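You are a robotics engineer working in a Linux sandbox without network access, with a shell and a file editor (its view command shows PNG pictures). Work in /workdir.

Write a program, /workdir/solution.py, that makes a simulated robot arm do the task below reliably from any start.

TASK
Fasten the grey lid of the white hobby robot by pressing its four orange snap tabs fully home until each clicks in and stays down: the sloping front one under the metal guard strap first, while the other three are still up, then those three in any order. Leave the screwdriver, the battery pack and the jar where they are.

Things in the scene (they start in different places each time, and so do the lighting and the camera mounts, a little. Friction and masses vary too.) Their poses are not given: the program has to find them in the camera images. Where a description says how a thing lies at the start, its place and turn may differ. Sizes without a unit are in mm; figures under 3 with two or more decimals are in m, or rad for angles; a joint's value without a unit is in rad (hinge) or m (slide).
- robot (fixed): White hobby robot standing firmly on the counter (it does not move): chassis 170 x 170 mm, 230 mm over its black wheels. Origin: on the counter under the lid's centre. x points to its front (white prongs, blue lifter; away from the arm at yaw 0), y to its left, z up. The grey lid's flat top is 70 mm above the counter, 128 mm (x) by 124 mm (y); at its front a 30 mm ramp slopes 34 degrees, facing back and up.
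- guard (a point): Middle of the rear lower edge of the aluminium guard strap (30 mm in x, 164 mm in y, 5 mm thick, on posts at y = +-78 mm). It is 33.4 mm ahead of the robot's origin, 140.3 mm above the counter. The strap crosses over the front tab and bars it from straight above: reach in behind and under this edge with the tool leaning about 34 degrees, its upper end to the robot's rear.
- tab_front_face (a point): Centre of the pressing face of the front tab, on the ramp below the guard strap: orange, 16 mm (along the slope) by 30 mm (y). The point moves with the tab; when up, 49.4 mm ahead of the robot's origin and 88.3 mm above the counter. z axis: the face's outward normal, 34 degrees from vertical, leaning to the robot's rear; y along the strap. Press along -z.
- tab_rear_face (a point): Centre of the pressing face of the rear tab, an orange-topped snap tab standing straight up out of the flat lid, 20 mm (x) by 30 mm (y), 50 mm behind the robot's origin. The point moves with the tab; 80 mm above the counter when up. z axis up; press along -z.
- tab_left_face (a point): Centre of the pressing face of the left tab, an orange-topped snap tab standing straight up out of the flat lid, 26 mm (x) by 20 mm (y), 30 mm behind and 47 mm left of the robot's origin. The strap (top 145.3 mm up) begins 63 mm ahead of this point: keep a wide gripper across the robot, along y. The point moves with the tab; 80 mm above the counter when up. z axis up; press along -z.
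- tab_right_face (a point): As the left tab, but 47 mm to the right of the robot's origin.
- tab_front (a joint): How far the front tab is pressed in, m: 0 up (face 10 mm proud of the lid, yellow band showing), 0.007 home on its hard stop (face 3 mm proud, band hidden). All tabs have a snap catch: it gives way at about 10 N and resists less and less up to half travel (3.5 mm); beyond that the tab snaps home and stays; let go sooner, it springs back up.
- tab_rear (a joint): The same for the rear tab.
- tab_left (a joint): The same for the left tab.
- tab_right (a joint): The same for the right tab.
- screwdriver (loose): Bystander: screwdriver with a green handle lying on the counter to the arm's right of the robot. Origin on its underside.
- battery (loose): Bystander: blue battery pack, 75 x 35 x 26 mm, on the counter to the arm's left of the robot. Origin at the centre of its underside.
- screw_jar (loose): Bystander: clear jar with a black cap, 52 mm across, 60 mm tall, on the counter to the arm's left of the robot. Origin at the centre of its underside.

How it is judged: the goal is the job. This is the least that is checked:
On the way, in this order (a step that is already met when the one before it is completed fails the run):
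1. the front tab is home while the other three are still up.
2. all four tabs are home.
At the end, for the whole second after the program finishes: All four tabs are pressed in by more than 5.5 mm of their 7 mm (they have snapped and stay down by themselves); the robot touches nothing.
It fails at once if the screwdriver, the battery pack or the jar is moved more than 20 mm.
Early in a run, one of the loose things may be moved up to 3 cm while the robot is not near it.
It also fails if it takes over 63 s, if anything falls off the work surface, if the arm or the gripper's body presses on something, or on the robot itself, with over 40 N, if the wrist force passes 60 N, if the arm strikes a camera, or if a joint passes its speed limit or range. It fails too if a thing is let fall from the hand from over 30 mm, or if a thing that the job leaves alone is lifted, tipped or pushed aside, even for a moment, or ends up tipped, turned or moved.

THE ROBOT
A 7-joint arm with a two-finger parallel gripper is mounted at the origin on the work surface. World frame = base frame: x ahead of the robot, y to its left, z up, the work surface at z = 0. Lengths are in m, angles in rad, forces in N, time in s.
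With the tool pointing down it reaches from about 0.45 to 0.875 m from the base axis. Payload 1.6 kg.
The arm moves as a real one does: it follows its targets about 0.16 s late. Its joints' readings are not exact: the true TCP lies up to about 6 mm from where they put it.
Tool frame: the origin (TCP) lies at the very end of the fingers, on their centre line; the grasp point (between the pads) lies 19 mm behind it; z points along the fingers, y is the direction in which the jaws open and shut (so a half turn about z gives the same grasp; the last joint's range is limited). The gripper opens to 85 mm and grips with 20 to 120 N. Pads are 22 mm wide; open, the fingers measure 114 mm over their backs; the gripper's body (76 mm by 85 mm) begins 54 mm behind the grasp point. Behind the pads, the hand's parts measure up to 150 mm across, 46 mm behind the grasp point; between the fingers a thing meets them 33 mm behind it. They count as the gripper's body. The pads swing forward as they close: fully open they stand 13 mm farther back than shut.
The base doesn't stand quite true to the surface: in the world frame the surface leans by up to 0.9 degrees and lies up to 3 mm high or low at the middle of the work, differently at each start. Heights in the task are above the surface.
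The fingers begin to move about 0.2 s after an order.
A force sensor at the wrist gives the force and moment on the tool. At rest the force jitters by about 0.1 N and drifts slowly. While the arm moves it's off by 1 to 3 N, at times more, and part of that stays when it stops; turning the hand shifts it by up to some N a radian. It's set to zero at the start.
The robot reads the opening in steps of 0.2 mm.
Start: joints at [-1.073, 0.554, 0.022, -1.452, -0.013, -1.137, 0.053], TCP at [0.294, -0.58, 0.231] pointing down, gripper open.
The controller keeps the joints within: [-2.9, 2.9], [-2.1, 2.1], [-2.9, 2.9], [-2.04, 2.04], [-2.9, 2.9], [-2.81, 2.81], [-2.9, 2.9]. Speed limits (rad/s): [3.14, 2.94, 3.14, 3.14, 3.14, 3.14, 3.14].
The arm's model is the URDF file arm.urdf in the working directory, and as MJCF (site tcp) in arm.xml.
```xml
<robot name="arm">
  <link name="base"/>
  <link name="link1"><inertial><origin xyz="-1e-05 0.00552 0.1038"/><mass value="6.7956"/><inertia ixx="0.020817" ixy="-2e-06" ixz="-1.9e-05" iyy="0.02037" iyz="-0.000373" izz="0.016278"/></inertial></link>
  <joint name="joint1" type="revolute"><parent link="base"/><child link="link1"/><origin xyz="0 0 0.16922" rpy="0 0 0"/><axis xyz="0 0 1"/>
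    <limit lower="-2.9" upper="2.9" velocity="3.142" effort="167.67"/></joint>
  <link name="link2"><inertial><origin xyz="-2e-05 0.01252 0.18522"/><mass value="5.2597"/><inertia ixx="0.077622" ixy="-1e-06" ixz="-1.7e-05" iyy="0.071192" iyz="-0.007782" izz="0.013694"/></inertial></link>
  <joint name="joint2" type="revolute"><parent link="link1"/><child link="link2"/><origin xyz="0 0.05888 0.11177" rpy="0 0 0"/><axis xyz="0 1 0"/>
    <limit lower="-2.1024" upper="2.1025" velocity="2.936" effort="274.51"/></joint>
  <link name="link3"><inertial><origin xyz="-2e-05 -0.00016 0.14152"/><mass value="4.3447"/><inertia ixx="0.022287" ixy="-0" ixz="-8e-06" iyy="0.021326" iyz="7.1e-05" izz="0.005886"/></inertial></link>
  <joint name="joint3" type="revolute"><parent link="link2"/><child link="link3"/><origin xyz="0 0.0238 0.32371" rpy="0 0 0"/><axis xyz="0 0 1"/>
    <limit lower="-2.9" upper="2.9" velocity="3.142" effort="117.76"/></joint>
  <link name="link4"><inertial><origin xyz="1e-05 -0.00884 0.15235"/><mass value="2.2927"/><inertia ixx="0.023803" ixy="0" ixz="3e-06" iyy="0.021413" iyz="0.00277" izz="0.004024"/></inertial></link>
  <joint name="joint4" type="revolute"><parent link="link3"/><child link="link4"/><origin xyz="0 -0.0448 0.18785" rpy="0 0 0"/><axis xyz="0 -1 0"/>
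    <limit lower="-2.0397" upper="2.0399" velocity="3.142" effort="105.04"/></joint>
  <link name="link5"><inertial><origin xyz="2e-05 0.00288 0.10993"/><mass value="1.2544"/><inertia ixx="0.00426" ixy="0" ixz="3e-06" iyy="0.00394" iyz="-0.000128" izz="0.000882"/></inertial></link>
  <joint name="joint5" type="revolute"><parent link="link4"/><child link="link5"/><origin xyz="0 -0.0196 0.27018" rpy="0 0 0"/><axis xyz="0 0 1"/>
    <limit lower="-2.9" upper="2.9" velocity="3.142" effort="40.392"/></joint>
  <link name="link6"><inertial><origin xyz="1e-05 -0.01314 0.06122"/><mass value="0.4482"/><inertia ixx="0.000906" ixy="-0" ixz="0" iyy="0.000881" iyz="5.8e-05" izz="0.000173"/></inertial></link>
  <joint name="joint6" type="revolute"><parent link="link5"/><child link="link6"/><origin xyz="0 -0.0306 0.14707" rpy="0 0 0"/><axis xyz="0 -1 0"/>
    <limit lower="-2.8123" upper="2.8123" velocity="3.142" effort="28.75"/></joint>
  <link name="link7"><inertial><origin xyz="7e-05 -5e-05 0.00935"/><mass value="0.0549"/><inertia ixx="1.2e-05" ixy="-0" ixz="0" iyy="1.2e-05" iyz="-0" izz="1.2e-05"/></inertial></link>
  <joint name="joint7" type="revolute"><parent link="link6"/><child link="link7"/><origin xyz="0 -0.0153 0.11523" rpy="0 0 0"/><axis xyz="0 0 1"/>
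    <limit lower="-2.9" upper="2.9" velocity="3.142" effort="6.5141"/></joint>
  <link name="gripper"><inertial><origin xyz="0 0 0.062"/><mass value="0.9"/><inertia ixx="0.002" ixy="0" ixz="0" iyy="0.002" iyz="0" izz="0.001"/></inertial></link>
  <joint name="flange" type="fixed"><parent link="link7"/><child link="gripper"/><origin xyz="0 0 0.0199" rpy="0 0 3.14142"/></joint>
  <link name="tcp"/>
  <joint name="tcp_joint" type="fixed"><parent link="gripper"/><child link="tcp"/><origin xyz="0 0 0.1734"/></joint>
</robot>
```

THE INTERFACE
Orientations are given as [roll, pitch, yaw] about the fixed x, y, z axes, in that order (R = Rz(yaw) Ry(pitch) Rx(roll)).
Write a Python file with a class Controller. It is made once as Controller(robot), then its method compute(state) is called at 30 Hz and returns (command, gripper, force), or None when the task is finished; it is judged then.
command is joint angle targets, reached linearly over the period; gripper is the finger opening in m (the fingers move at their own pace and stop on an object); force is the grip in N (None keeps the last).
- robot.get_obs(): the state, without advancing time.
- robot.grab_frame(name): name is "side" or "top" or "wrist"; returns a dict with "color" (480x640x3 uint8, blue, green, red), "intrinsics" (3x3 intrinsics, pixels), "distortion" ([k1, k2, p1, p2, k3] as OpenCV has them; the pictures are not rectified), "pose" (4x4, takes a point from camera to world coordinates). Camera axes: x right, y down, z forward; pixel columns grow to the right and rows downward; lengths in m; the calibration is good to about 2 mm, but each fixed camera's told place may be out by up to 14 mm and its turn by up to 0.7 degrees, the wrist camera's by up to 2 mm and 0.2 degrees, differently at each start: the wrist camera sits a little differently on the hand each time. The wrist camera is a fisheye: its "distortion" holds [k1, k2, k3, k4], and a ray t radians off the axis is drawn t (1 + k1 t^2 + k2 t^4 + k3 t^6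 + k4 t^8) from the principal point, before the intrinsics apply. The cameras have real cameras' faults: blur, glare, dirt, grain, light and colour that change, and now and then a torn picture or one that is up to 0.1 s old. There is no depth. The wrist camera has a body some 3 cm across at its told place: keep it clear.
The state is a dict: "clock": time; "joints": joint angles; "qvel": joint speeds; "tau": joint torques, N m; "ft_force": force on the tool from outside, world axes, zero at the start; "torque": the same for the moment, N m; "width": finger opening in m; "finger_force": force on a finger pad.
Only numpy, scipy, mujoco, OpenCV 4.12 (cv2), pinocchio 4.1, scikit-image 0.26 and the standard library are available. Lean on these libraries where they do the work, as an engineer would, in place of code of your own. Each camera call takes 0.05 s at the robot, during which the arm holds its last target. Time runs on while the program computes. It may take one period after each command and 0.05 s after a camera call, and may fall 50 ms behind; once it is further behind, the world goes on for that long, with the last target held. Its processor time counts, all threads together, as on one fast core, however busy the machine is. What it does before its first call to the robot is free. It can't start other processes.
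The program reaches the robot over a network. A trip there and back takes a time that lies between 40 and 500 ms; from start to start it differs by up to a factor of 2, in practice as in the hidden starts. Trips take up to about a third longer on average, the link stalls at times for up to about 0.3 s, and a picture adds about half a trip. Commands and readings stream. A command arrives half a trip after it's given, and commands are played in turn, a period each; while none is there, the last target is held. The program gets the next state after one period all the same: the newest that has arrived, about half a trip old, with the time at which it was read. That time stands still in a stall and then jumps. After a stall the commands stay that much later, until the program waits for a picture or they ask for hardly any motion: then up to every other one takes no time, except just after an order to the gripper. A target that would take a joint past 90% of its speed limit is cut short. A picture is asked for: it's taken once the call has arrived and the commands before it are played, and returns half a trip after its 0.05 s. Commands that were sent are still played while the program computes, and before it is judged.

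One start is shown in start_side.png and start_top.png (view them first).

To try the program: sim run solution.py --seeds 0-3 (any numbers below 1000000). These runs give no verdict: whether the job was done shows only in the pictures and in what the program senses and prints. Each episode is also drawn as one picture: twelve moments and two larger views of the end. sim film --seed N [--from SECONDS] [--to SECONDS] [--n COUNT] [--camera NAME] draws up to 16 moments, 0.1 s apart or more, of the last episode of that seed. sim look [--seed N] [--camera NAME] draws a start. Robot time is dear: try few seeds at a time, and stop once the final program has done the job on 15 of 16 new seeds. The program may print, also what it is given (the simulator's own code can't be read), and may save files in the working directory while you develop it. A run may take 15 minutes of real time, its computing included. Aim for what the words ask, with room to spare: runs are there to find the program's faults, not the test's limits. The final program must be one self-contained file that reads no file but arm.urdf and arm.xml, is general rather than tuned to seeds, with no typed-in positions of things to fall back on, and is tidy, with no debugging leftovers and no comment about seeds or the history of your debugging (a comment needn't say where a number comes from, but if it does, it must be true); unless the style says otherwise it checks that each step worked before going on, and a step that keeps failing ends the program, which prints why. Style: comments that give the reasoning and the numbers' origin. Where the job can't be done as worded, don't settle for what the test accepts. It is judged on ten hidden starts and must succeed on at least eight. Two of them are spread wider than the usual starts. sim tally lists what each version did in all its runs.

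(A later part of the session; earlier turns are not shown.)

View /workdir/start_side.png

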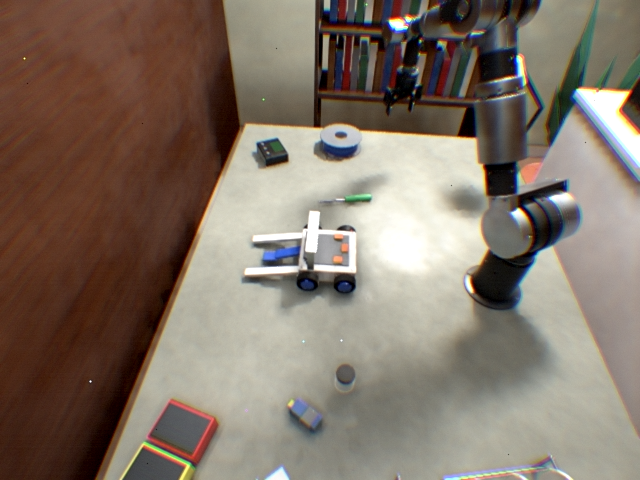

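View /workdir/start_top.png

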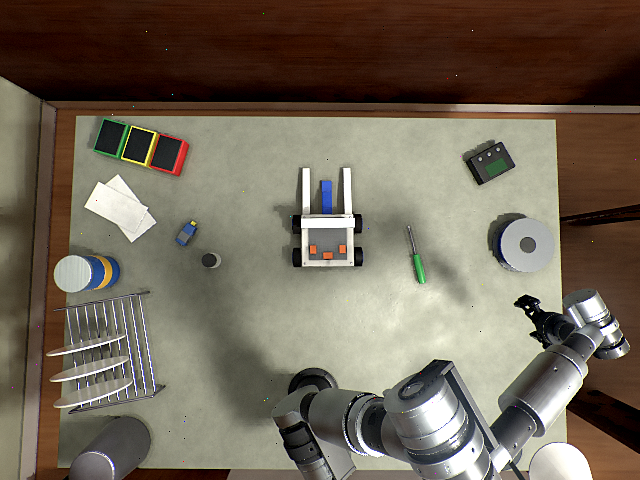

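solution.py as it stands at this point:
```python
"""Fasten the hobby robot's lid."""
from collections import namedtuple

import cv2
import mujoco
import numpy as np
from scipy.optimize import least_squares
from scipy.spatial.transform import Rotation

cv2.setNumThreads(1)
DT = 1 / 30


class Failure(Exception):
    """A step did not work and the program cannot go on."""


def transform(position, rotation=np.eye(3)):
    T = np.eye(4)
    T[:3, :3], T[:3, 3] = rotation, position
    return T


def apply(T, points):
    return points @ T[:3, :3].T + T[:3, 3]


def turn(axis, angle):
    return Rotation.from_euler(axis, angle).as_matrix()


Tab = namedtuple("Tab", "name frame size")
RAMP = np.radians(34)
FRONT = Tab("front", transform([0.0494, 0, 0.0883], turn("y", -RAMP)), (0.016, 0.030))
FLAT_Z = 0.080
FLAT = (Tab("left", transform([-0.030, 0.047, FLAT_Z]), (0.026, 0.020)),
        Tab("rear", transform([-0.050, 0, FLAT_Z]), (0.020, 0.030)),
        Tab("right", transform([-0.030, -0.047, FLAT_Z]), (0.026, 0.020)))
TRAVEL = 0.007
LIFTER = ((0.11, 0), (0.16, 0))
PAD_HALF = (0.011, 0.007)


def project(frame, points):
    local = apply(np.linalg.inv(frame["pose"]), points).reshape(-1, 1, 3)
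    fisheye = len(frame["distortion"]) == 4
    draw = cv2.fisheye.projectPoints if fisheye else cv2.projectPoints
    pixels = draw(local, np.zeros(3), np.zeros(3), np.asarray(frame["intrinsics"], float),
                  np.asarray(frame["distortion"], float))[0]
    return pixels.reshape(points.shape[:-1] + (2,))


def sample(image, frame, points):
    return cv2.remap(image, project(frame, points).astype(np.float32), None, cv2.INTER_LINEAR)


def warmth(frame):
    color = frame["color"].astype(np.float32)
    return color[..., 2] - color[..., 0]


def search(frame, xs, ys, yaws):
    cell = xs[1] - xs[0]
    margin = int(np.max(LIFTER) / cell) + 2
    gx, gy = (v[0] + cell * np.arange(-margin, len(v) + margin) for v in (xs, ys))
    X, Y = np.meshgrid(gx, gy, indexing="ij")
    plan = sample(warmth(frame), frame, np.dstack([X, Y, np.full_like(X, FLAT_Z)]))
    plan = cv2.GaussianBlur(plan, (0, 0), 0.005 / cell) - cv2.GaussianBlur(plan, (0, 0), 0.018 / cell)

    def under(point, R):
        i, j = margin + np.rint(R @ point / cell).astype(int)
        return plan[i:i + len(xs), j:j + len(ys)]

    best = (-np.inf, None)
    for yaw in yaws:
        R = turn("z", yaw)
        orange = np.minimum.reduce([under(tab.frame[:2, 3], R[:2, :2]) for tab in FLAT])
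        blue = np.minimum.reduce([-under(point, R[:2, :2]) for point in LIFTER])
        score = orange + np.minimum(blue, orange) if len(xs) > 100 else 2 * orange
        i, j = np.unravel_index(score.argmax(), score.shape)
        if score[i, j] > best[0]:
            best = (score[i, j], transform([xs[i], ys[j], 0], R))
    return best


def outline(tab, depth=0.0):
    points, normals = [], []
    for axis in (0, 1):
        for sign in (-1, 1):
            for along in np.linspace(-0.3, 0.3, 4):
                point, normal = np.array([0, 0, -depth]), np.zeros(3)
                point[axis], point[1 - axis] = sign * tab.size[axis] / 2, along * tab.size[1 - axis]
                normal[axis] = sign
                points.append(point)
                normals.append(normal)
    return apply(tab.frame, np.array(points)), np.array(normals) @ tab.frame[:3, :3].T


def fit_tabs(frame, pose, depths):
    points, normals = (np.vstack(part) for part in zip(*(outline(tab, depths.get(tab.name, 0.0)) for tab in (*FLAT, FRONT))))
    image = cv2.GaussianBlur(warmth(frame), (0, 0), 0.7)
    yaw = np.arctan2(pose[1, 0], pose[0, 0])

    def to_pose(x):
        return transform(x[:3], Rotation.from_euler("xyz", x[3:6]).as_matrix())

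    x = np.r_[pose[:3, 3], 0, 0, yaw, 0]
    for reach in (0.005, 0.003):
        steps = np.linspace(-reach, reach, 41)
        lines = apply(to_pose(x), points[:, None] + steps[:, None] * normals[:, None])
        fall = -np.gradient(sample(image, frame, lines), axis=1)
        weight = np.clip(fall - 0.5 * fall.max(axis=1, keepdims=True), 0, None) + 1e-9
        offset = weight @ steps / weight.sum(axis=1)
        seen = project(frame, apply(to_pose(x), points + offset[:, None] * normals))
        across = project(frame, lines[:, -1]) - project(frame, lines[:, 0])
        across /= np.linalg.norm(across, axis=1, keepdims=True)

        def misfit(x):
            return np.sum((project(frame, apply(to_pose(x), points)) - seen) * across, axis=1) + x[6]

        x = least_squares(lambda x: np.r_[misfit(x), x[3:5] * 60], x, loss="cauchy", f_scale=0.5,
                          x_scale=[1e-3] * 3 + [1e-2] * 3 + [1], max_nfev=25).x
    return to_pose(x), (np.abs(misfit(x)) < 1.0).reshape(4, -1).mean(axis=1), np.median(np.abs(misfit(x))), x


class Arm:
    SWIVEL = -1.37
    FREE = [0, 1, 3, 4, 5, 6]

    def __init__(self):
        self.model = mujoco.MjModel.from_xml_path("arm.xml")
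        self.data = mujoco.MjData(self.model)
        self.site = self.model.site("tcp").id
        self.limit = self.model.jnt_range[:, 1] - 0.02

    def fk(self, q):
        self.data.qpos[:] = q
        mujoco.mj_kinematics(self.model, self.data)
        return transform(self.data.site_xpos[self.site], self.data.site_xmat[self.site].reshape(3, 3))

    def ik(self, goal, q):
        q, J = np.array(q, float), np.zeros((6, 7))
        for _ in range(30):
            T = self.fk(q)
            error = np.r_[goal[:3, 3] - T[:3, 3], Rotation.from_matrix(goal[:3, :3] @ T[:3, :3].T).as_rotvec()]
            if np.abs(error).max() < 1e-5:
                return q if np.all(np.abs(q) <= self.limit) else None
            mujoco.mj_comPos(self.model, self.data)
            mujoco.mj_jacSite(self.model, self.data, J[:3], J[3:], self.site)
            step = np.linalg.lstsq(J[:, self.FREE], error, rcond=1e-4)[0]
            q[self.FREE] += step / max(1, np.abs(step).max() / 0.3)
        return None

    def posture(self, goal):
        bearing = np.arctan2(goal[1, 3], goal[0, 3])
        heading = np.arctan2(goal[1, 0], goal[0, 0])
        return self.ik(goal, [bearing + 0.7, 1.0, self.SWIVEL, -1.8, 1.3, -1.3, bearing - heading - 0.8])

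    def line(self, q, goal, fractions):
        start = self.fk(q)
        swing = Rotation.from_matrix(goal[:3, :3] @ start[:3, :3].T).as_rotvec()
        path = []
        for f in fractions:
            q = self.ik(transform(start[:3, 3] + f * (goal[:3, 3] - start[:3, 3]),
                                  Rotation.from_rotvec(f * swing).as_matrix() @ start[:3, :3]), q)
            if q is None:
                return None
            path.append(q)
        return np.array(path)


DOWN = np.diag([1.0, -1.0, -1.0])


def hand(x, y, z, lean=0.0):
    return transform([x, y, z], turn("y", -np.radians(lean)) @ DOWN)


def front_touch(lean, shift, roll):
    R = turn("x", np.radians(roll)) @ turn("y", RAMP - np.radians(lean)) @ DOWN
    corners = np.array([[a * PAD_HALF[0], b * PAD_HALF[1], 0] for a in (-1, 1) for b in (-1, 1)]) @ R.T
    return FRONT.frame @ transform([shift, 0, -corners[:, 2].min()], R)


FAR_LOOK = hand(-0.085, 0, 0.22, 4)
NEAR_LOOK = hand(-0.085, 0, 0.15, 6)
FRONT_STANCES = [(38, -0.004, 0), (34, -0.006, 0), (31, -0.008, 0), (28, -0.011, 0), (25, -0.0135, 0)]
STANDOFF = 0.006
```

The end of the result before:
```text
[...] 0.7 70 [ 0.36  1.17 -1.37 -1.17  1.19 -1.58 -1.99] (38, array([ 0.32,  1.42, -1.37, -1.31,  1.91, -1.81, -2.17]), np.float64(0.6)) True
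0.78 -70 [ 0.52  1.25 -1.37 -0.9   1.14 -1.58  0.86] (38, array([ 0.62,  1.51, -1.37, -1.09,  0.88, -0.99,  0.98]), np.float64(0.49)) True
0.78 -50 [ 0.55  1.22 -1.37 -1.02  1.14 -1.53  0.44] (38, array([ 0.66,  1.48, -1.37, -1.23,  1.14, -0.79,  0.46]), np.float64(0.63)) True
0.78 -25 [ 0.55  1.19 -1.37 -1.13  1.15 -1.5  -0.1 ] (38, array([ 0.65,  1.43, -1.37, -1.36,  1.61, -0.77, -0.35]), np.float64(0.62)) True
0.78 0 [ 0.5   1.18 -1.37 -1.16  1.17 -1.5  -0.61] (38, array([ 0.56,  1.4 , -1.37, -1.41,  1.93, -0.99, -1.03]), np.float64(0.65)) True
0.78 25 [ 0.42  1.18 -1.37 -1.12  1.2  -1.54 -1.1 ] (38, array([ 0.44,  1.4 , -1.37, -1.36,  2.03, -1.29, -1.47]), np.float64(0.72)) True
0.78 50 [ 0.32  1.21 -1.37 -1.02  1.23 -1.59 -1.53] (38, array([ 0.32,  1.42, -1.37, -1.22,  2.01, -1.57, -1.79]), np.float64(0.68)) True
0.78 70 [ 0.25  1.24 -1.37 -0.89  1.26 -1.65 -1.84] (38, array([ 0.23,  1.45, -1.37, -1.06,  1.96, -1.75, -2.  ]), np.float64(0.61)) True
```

```bash
cd /workdir; for s in $(seq 31 80); do sim look --seed $s --camera top >/dev/null; done; cat > dev/t3.py <<'E'
import sys,time;sys.path.insert(0,'.')
from solution import *
import pickle
np.set_printoptions(precision=3,suppress=True,linewidth=150)
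f=pickle.load(open('dev/p1.pkl','rb'))['top'];sift=cv2.SIFT_create()
def ft(I):
    g=cv2.createCLAHE(2,(4,4)).apply(cv2.cvtColor(I,6));m=np.zeros(g.shape,'u1');m[100:410,60:190]=255;m[100:280,450:570]=255;m[350:410,280:340]=255
    return sift.detectAndCompute(g,m)
k0,d0=ft(f['color']);out=[]
for i in list(range(1,7))+list(range(8,82))+['s']:
    I=cv2.imread(f'pics/look_{i}.png' if i!='s' else 'start_top.png');k,d=ft(I)
    M=[a for a,b in cv2.BFMatcher().knnMatch(d,d0,2) if a.distance<.8*b.distance]
    H,inl=cv2.estimateAffinePartial2D(np.float32([k[a.queryIdx].pt for a in M]),np.float32([k0[a.trainIdx].pt for a in M]),ransacReprojThreshold=2.5)
    g=dict(f);g['color']=cv2.warpAffine(I,H,(640,480))
    sc,P=search(g,np.arange(.3,.9,.003),np.arange(-.5,.5,.003),np.radians(np.arange(-90,90,2)))
    x,y=P[:2,3]+[.01,-.008];yaw=np.degrees(np.arctan2(P[1,0],P[0,0]))
    out.append((np.hypot(x,y),i if i=='s' or i<7 else i-1,inl.sum(),np.array([sc,x,y,yaw,yaw-np.degrees(np.arctan2(y,x))])))
for o in sorted(out,key=lambda o:o[0]): print(round(o[0],3),*o[1:])
E
python dev/t3.py
```

```text
0.46 72 8 [121.792   0.454  -0.073   0.      9.135]
0.469 65 9 [147.909   0.469   0.008 -12.    -12.977]
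0.486 34 7 [160.938   0.478   0.089  10.     -0.547]
0.493 35 18 [123.731   0.493  -0.016   6.      7.859]
0.498 45 17 [158.561   0.496   0.044  14.      8.931]
0.498 33 14 [146.721   0.484   0.119 -12.    -25.813]
0.499 71 9 [163.407   0.496   0.053   2.     -4.099]
0.5 12 10 [162.789   0.475   0.155   4.    -14.072]
0.5 8 17 [152.554   0.496   0.062  -2.     -9.125]
0.508 19 7 [151.393   0.49    0.134 -16.    -31.295]
0.511 68 10 [138.988   0.508   0.053 -12.    -17.956]
0.513 s 9 [162.357   0.511  -0.04    2.      6.476]
0.513 75 6 [139.936   0.502  -0.106  -2.      9.923]
0.513 6 33 [124.173   0.505  -0.091 -14.     -3.785]
0.515 47 10 [139.407   0.508   0.083 -36.    -45.279]
0.523 22 5 [169.046   0.505  -0.136  -4.     11.073]
0.526 26 166 [153.822   0.526  -0.01    0.      1.089]
0.527 59 5 [120.419   0.514   0.116  16.      3.282]
0.532 64 12 [138.405   0.523   0.095 -16.    -26.295]
0.534 46 31 [106.792   0.523  -0.109 -18.     -6.227]
0.536 14 11 [152.785   0.535   0.035  28.     24.257]
0.538 29 10 [161.109   0.538   0.023 -24.    -26.448]
0.549 67 8 [151.149   0.532  -0.136  -8.      6.34 ]
0.557 43 10 [145.772   0.556  -0.04   -8.     -3.885]
0.559 50 7 [132.771   0.556   0.056   6.      0.249]
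0.562 13 9 [145.25    0.559   0.062   2.     -4.329]
0.566 24 8 [162.877   0.565   0.035  -2.     -5.545]
0.568 16 8 [164.295   0.568  -0.001 -12.    -11.899]
0.569 62 31 [158.84    0.562   0.089 -28.    -36.999]
0.574 2 5 [158.746   0.574   0.023   2.     -0.295]
0.577 70 14 [169.796   0.577  -0.001   0.      0.099]
0.58 40 11 [154.323   0.58    0.023 -14.    -16.271]
0.585 49 6 [147.108   0.58   -0.073 -22.    -14.826]
0.586 77 8 [167.418   0.586   0.005 -28.    -28.489]
0.589 5 15 [145.413   0.568   0.155 -22.    -37.264]
0.592 76 13 [114.779   0.592   0.005  -2.     -2.484]
0.595 28 7 [142.401   0.595  -0.001 -22.    -21.904]
0.595 7 12 [  0.      0.31   -0.508 -90.    -31.393]
0.595 9 9 [  0.      0.31   -0.508 -90.    -31.393]
0.595 37 12 [  0.      0.31   -0.508 -90.    -31.393]
0.595 39 6 [  0.      0.31   -0.508 -90.    -31.393]
0.595 61 11 [  0.      0.31   -0.508 -90.    -31.393]
0.597 42 7 [144.079   0.595   0.05   34.     29.197]
0.598 11 7 [115.471   0.598   0.008 -24.    -24.766]
0.6 60 12 [130.655   0.565  -0.202  14.     33.673]
0.6 78 4 [154.853   0.598   0.053  20.     14.935]
0.601 63 4 [128.095   0.601  -0.01    6.      6.953]
0.601 20 14 [133.238   0.601   0.014 -18.    -19.334]
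0.601 74 5 [169.183   0.601  -0.019   6.      7.811]
0.601 27 8 [140.786   0.595  -0.088  12.     20.413]
0.604 36 6 [131.357   0.592  -0.118 -14.     -2.727]
0.608 41 15 [111.465   0.604   0.071  32.     25.296]
0.617 52 18 [161.632   0.613  -0.073 -14.     -7.209]
0.619 58 21 [156.265   0.619   0.002 -36.    -36.185]
0.62 57 17 [149.073   0.619   0.035 -14.    -17.236]
0.623 31 12 [165.592   0.619  -0.07   14.     20.452]
0.625 79 5 [182.33    0.625   0.005   2.      1.542]
0.627 30 8 [169.386   0.613  -0.13   20.     31.973]
0.629 18 10 [150.181   0.616   0.125 -40.    -51.471]
0.634 66 26 [156.672   0.634   0.002 -24.    -24.181]
0.635 56 14 [142.724   0.628  -0.094  -6.      2.513]
0.635 38 8 [164.693   0.628  -0.097 -20.    -11.22 ]
0.636 1 17 [187.733   0.616   0.158  48.     33.614]
0.637 55 12 [153.445   0.637  -0.004 -42.    -41.64 ]
0.639 10 23 [170.157   0.634  -0.082 -28.    -20.63 ]
0.64 15 10 [168.165   0.64   -0.016  -8.     -6.568]
0.641 4 12 [129.418   0.64   -0.037   4.      7.309]
0.644 17 14 [175.529   0.637  -0.094  14.     22.394]
0.645 53 9 [164.986   0.637   0.101  22.     12.99 ]
0.646 23 8 [147.28    0.646   0.008   0.     -0.71 ]
0.647 32 10 [134.725   0.634   0.131 -16.    -27.674]
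0.655 54 38 [161.268   0.652  -0.058 -28.    -22.917]
0.667 21 10 [147.78    0.667   0.02  -42.    -43.717]
0.668 51 7 [156.362   0.664  -0.073 -40.    -33.726]
0.67 44 3 [153.601   0.637  -0.208  20.     38.083]
0.674 48 7 [155.574   0.673   0.041   4.      0.514]
0.8 25 7 [   6.846    0.664    0.446  -90.    -123.889]
0.895 73 6 [ 22.071   0.76    0.473 -30.    -61.897]
0.909 80 6 [  20.544    0.778    0.47   -90.    -121.137]
0.945 69 5 [11.563  0.82   0.47  54.    24.18 ]
0.987 3 8 [ 16.634   0.85   -0.502 -44.    -13.434]
```

```bash
cd /workdir; python - <<'E'
s=open('solution.py').read()
s=s.replace("""        seen = project(""","""        sharp = fall.max(axis=1) > 0.25 * np.percentile(fall.max(axis=1), 75)
        seen = project(""").replace("np.r_[misfit(x), x[3:5] * 60]","np.r_[misfit(x)[sharp], x[3:5] * 120]").replace("(np.abs(misfit(x)) < 1.0)","(sharp & (np.abs(misfit(x)) < 1.0))")
open('solution.py','w').write(s)
open('probe2.py','w').write(s+'''
import pickle
np.set_printoptions(precision=4,suppress=True,linewidth=150)
def ease(n):
    t=np.arange(1,n+1)/n;return 10*t**3-15*t**4+6*t**5
class Controller:
    def __init__(s,robot): s.r=robot; s.g=s.run(); s.D={};s.A=Arm();s.log=[];s.tag=''
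    def compute(s,st):
        s.st=st
        q=next(s.g,None)
        if q is None:
            s.D['log']=s.log;pickle.dump(s.D,open('dev/p2.pkl','wb'));return None
        s.q=q;s.log.append((s.tag,q,dict(st)))
        return (q,0.0,100)
    def hold(s,n):
        for _ in range(n): yield s.q
    def go(s,G,T):
        yield from s.A.line(s.q,G,ease(int(T*30)))
    def snap(s,name,c='wrist'):
        f=s.r.grab_frame(c);f['q']=s.r.get_obs()['joints'];s.D[name]=f;cv2.imwrite(f'dev/p2_{name}.png',f['color']);return f
    def press(s,tab,P,G):
        n=(P@tab.frame)[:3,2]
        at=lambda h:transform(h*n)@G
        yield from s.go(at(.006),2.0);yield from s.hold(20)
        s.snap(tab.name)
        F=[]
        for _ in range(8):
            yield s.q;F.append(s.st['ft_force'])
        F0=np.mean(F,0);s.tag=tab.name;s.D['G'+tab.name]=(G,n,F0)
        for h in np.arange(.006,-.012,-.004/30):
            yield s.A.ik(at(h),s.q)
            if np.linalg.norm(s.st['ft_force']-F0)>16:break
        yield from s.hold(12)
        for h in np.arange(h,.006,.010/30): yield s.A.ik(at(h),s.q)
        yield from s.hold(8);s.tag=''
    def run(s):
        s.q=np.array(s.st['joints']);A=s.A
        sc,P=search(s.snap('top','top'),np.arange(.3,.9,.003),np.arange(-.5,.5,.003),np.radians(np.arange(-90,90,2)))
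        q0=s.q;q1=A.posture(P@FAR_LOOK)
        for f in ease(90): yield q0+f*(q1-q0)
        yield from s.hold(15)
        f=s.snap('far');g=np.arange(-.045,.046,.002);yaw=np.arctan2(P[1,0],P[0,0])
        sc,P=search(f,P[0,3]+g,P[1,3]+g,yaw+np.radians(np.arange(-10,11,2)))
        P,*r=fit_tabs(f,P,{});print(r)
        yield from s.go(P@NEAR_LOOK,1);yield from s.hold(15)
        for k in range(2):
            P,*r=fit_tabs(s.snap('near%d'%k),P,{});print(r)
        for st in FRONT_STANCES:
            G=P@front_touch(*st)
            if A.line(s.q,transform(.006*(P@FRONT.frame)[:3,2])@G,np.linspace(0,1,10)) is not None:break
        print(st);s.D['P']=P
        yield from s.press(FRONT,P,G)
        yield from s.go(P@NEAR_LOOK,2);yield from s.hold(15);s.snap('after1')
        yield from s.press(FLAT[0],P,P@FLAT[0].frame@transform([0,0,0],DOWN))
        yield from s.go(P@NEAR_LOOK,1.5);yield from s.hold(15);s.snap('after2')
''')
E
sim run probe2.py --seeds 2
cat > dev/plot.py <<'E'
import sys;sys.path.insert(0,'.')
from solution import *
import pickle
D=pickle.load(open('dev/p2.pkl','rb'));A=Arm()
for name in ['front','left']:
    G,n,F0=D['G'+name];print(name)
    for k,(t,q,st) in enumerate([l for l in D['log'] if l[0]==name]):
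        if k%3: continue
        F=st['ft_force']-F0;e=A.fk(st['joints'])[:3,3]-G[:3,3]
        print('%.2f cmd %.2f meas %.2f F %.1f side %.1f  lat %s'%(st['clock'],(A.fk(q)[:3,3]-G[:3,3])@n*1e3,e@n*1e3,F@n,np.linalg.norm(F-n*(F@n)),(e@G[:3,:2]*1e3).round(1)))
I=[cv2.imread(f'dev/p2_{n}.png') for n in ['far','near0','front','after1','left','after2']]
cv2.imwrite('m.png',np.vstack([np.hstack(I[:3]),np.hstack(I[3:])]))
E
python dev/plot.py
```

View /workdir/m.png

```text
seed 2: ran (29.42 s, 0.1 s of it while the program computed)
  peaks (forces smoothed over 0.04 s; joint_speed as a share of its limit): {'wrist_N': 22.3, 'joint_speed': 0.37}
  printed:
    [array([1.  , 1.  , 1.  , 0.25]), np.float64(0.07338196873157252), array([ 0.573 ,  0.0279, -0.0047,  0.0001, -0.0001,  0.0695,  0.0844])]
    [array([1., 1., 1., 1.]), np.float64(0.09919335914134632), array([ 0.5735,  0.028 , -0.0036,  0.0009,  0.0007,  0.0692, -0.0516])]
    [array([1., 1., 1., 1.]), np.float64(0.11001360988348478), array([ 0.5735,  0.028 , -0.0037,  0.0008,  0.0007,  0.0692, -0.0438])]
    (38, -0.004, 0)
seed 2 drawn, picture: /workdir/pics/film_3_2.png
1 run
front
8.66 cmd 6.00 meas 6.04 F 0.0 side 0.1  lat [ 0.5 -0. ]
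8.76 cmd 5.60 meas 6.04 F 0.0 side 0.1  lat [ 0.5 -0. ]
8.86 cmd 5.20 meas 6.01 F 0.1 side 0.1  lat [0.4 0. ]
8.96 cmd 4.80 meas 5.80 F 0.1 side 0.2  lat [0.4 0.2]
9.06 cmd 4.40 meas 5.47 F 0.2 side 0.1  lat [0.1 0.3]
9.16 cmd 4.00 meas 5.13 F -0.2 side 0.1  lat [-0.1  0.4]
9.26 cmd 3.60 meas 4.75 F -0.1 side 0.1  lat [-0.2  0.4]
9.36 cmd 3.20 meas 4.28 F 0.0 side 0.2  lat [-0.   0.3]
9.46 cmd 2.80 meas 3.85 F 0.3 side 0.3  lat [0.1 0.2]
9.56 cmd 2.40 meas 3.43 F 0.2 side 0.2  lat [0.2 0.1]
9.66 cmd 2.00 meas 3.02 F 0.2 side 0.3  lat [0.2 0.1]
9.76 cmd 1.60 meas 2.60 F 0.3 side 0.1  lat [0.2 0.1]
9.86 cmd 1.20 meas 2.20 F 0.1 side 0.0  lat [0.2 0. ]
9.96 cmd 0.80 meas 1.80 F 0.1 side 0.1  lat [0.1 0. ]
10.06 cmd 0.40 meas 1.39 F 0.2 side 0.1  lat [0.1 0. ]
10.16 cmd -0.00 meas 0.99 F 0.0 side 0.1  lat [0.1 0. ]
10.26 cmd -0.40 meas 0.59 F 0.1 side 0.2  lat [0.1 0. ]
10.36 cmd -0.80 meas 0.19 F -0.0 side 0.2  lat [0. 0.]
10.46 cmd -1.20 meas -0.21 F 0.1 side 0.1  lat [0. 0.]
10.56 cmd -1.60 meas -0.61 F -0.0 side 0.1  lat [-0.  0.]
10.66 cmd -2.00 meas -0.95 F 3.8 side 0.5  lat [-0.  0.]
10.76 cmd -2.40 meas -1.11 F 10.3 side 1.0  lat [-0.1  0. ]
10.86 cmd -2.80 meas -1.36 F 9.7 side 0.9  lat [-0.1  0. ]
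10.96 cmd -3.20 meas -1.79 F 8.0 side 0.6  lat [-0.1  0. ]
11.06 cmd -3.60 meas -2.27 F 6.7 side 0.5  lat [-0.1  0. ]
11.16 cmd -4.00 meas -2.75 F 5.2 side 0.5  lat [-0.2  0. ]
11.26 cmd -4.40 meas -3.26 F 3.6 side 0.3  lat [-0.2  0. ]
11.36 cmd -4.80 meas -3.80 F 2.0 side 0.1  lat [-0.2  0. ]
11.46 cmd -5.20 meas -4.30 F 0.4 side 0.1  lat [-0.2  0. ]
11.56 cmd -5.60 meas -4.82 F 0.2 side 0.1  lat [-0.4 -0. ]
11.66 cmd -6.00 meas -5.19 F 0.3 side 0.0  lat [-0.4 -0. ]
11.76 cmd -6.40 meas -5.55 F 0.1 side 0.2  lat [-0.5 -0. ]
11.86 cmd -6.80 meas -5.93 F 0.2 side 0.3  lat [-0.5 -0.1]
11.96 cmd -7.20 meas -6.33 F 0.3 side 0.2  lat [-0.5 -0.1]
12.06 cmd -7.60 meas -6.72 F 0.0 side 0.1  lat [-0.5 -0.1]
12.16 cmd -8.00 meas -7.12 F 0.0 side 0.1  lat [-0.6 -0.1]
12.26 cmd -8.40 meas -7.52 F 0.1 side 0.3  lat [-0.6 -0.1]
12.36 cmd -8.80 meas -7.92 F 0.5 side 0.2  lat [-0.6 -0.1]
12.46 cmd -9.20 meas -8.15 F 7.3 side 1.0  lat [-0.7 -0.1]
12.56 cmd -9.60 meas -8.24 F 11.6 side 1.0  lat [-0.7 -0. ]
12.66 cmd -10.00 meas -8.30 F 14.7 side 1.5  lat [-0.7 -0. ]
12.76 cmd -10.13 meas -8.36 F 17.9 side 1.9  lat [-0.7 -0. ]
12.86 cmd -10.13 meas -8.41 F 20.7 side 2.6  lat [-0.7  0. ]
12.96 cmd -10.13 meas -8.43 F 21.9 side 2.9  lat [-0.7  0. ]
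13.06 cmd -10.13 meas -8.44 F 22.2 side 2.9  lat [-0.7  0. ]
13.16 cmd -9.80 meas -8.43 F 22.3 side 3.1  lat [-0.7  0. ]
13.26 cmd -8.80 meas -8.44 F 22.3 side 3.0  lat [-0.7  0. ]
13.36 cmd -7.80 meas -8.43 F 22.4 side 2.9  lat [-0.7  0. ]
13.46 cmd -6.80 meas -8.36 F 18.0 side 3.1  lat [-0.6 -0. ]
13.56 cmd -5.80 meas -8.08 F 5.5 side 2.4  lat [-0.6 -0. ]
13.66 cmd -4.80 meas -7.88 F 0.3 side 0.2  lat [-0.4 -0. ]
13.76 cmd -3.80 meas -7.04 F -0.2 side 0.2  lat [0.1 0.2]
13.86 cmd -2.80 meas -5.66 F -0.4 side 0.3  lat [0.1 0.7]
13.96 cmd -1.80 meas -4.37 F -0.1 side 0.4  lat [0.1 0.9]
14.06 cmd -0.80 meas -3.24 F -0.1 side 0.2  lat [0.1 0.6]
14.16 cmd 0.20 meas -2.23 F -0.1 side 0.5  lat [0.  0.3]
14.26 cmd 1.20 meas -1.27 F -0.2 side 0.2  lat [-0.   0.1]
14.36 cmd 2.20 meas -0.25 F -0.0 side 0.2  lat [ 0. -0.]
14.46 cmd 3.20 meas 0.76 F -0.1 side 0.3  lat [ 0.1 -0.1]
14.56 cmd 4.20 meas 1.77 F -0.3 side 0.1  lat [ 0.1 -0.1]
14.66 cmd 5.20 meas 2.77 F -0.1 side 0.6  lat [ 0.2 -0.1]
14.76 cmd 5.87 meas 3.78 F -0.2 side 0.1  lat [ 0.2 -0. ]
14.86 cmd 5.87 meas 4.78 F -0.1 side 0.3  lat [ 0.3 -0. ]
14.96 cmd 5.87 meas 5.58 F 0.0 side 0.2  lat [ 0.4 -0.1]
left
20.72 cmd 6.00 meas 5.96 F 0.0 side 0.1  lat [-0. -0.]
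20.82 cmd 5.60 meas 5.96 F 0.0 side 0.2  lat [-0. -0.]
20.92 cmd 5.20 meas 5.93 F 0.0 side 0.0  lat [-0. -0.]
21.02 cmd 4.80 meas 5.70 F 0.2 side 0.3  lat [ 0.1 -0.1]
21.12 cmd 4.40 meas 5.33 F 0.2 side 0.1  lat [ 0.1 -0.2]
21.22 cmd 4.00 meas 4.92 F 0.1 side 0.5  lat [ 0.2 -0.2]
21.32 cmd 3.60 meas 4.54 F 0.3 side 0.2  lat [ 0.2 -0.3]
21.42 cmd 3.20 meas 4.17 F 0.1 side 0.3  lat [ 0.3 -0.2]
21.52 cmd 2.80 meas 3.79 F 0.1 side 0.0  lat [ 0.4 -0.2]
21.62 cmd 2.40 meas 3.38 F 0.2 side 0.2  lat [ 0.3 -0.2]
21.72 cmd 2.00 meas 2.95 F 0.6 side 0.2  lat [ 0.1 -0.1]
21.82 cmd 1.60 meas 2.53 F 0.2 side 0.2  lat [ 0.  -0.1]
21.92 cmd 1.20 meas 2.21 F 4.1 side 0.5  lat [-0.  -0.1]
22.02 cmd 0.80 meas 2.18 F 6.4 side 2.0  lat [ 0.  -0.1]
22.12 cmd 0.40 meas 2.16 F 9.0 side 2.7  lat [ 0.  -0.1]
22.22 cmd 0.00 meas 2.10 F 10.3 side 3.1  lat [ 0.  -0.1]
22.32 cmd -0.40 meas 1.74 F 9.2 side 2.6  lat [ 0.  -0.1]
22.42 cmd -0.80 meas 1.27 F 7.8 side 1.7  lat [ 0.  -0.1]
22.52 cmd -1.20 meas 0.78 F 6.2 side 0.9  lat [ 0.  -0.1]
22.62 cmd -1.60 meas 0.29 F 4.9 side 0.4  lat [ 0.  -0.1]
22.72 cmd -2.00 meas -0.24 F 3.2 side 1.1  lat [ 0.  -0.1]
22.82 cmd -2.40 meas -0.81 F 1.9 side 1.1  lat [ 0.  -0.1]
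22.92 cmd -2.80 meas -1.56 F 0.4 side 0.1  lat [0.1 0.4]
23.02 cmd -3.20 meas -2.21 F 0.5 side 0.2  lat [0.1 0.4]
23.12 cmd -3.60 meas -2.62 F 0.4 side 0.1  lat [0.1 0.3]
23.22 cmd -4.00 meas -3.01 F 0.5 side 0.2  lat [0.1 0.3]
23.32 cmd -4.40 meas -3.42 F 0.5 side 0.1  lat [0.1 0.2]
23.42 cmd -4.80 meas -3.83 F 0.3 side 0.2  lat [0.  0.1]
23.52 cmd -5.20 meas -4.24 F 0.5 side 0.2  lat [0.  0.1]
23.62 cmd -5.60 meas -4.64 F 0.5 side 0.0  lat [0.  0.1]
23.72 cmd -6.00 meas -4.92 F 7.5 side 0.9  lat [0.  0.1]
23.82 cmd -6.40 meas -4.96 F 11.4 side 1.6  lat [0.  0.1]
23.92 cmd -6.80 meas -4.99 F 14.5 side 2.6  lat [0.  0.1]
24.02 cmd -6.93 meas -5.02 F 17.3 side 3.0  lat [0.  0.1]
24.12 cmd -6.93 meas -5.05 F 19.8 side 3.6  lat [0.  0.1]
24.22 cmd -6.93 meas -5.05 F 20.6 side 4.0  lat [0.1 0.1]
24.32 cmd -6.93 meas -5.06 F 20.6 side 3.9  lat [0.  0.1]
24.42 cmd -6.60 meas -5.06 F 20.8 side 3.9  lat [0.1 0.1]
24.52 cmd -5.60 meas -5.06 F 20.7 side 4.0  lat [0.1 0.1]
24.62 cmd -4.60 meas -5.06 F 20.7 side 4.0  lat [0.1 0.1]
24.72 cmd -3.60 meas -5.05 F 19.8 side 3.8  lat [0.1 0.1]
24.82 cmd -2.60 meas -4.90 F 5.8 side 1.9  lat [0.  0.1]
24.92 cmd -1.60 meas -4.83 F 1.0 side 0.5  lat [0.  0.1]
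25.02 cmd -0.60 meas -4.32 F 0.3 side 0.3  lat [-0.5  0.1]
25.12 cmd 0.40 meas -3.04 F 0.1 side 0.1  lat [-0.7  0.3]
25.22 cmd 1.40 meas -1.68 F -0.0 side 0.3  lat [-0.4  0.3]
25.32 cmd 2.40 meas -0.47 F -0.3 side 0.2  lat [-0.2  0.3]
25.42 cmd 3.40 meas 0.61 F -0.1 side 0.1  lat [-0.1  0.3]
25.52 cmd 4.40 meas 1.65 F 0.0 side 0.2  lat [-0.   0.4]
25.62 cmd 5.40 meas 2.67 F -0.0 side 0.2  lat [0.  0.5]
25.72 cmd 5.73 meas 3.69 F 0.2 side 0.1  lat [0.1 0.5]
25.82 cmd 5.73 meas 4.69 F -0.1 side 0.1  lat [0.1 0.6]
25.92 cmd 5.73 meas 5.42 F 0.1 side 0.3  lat [0.1 0.3]
```

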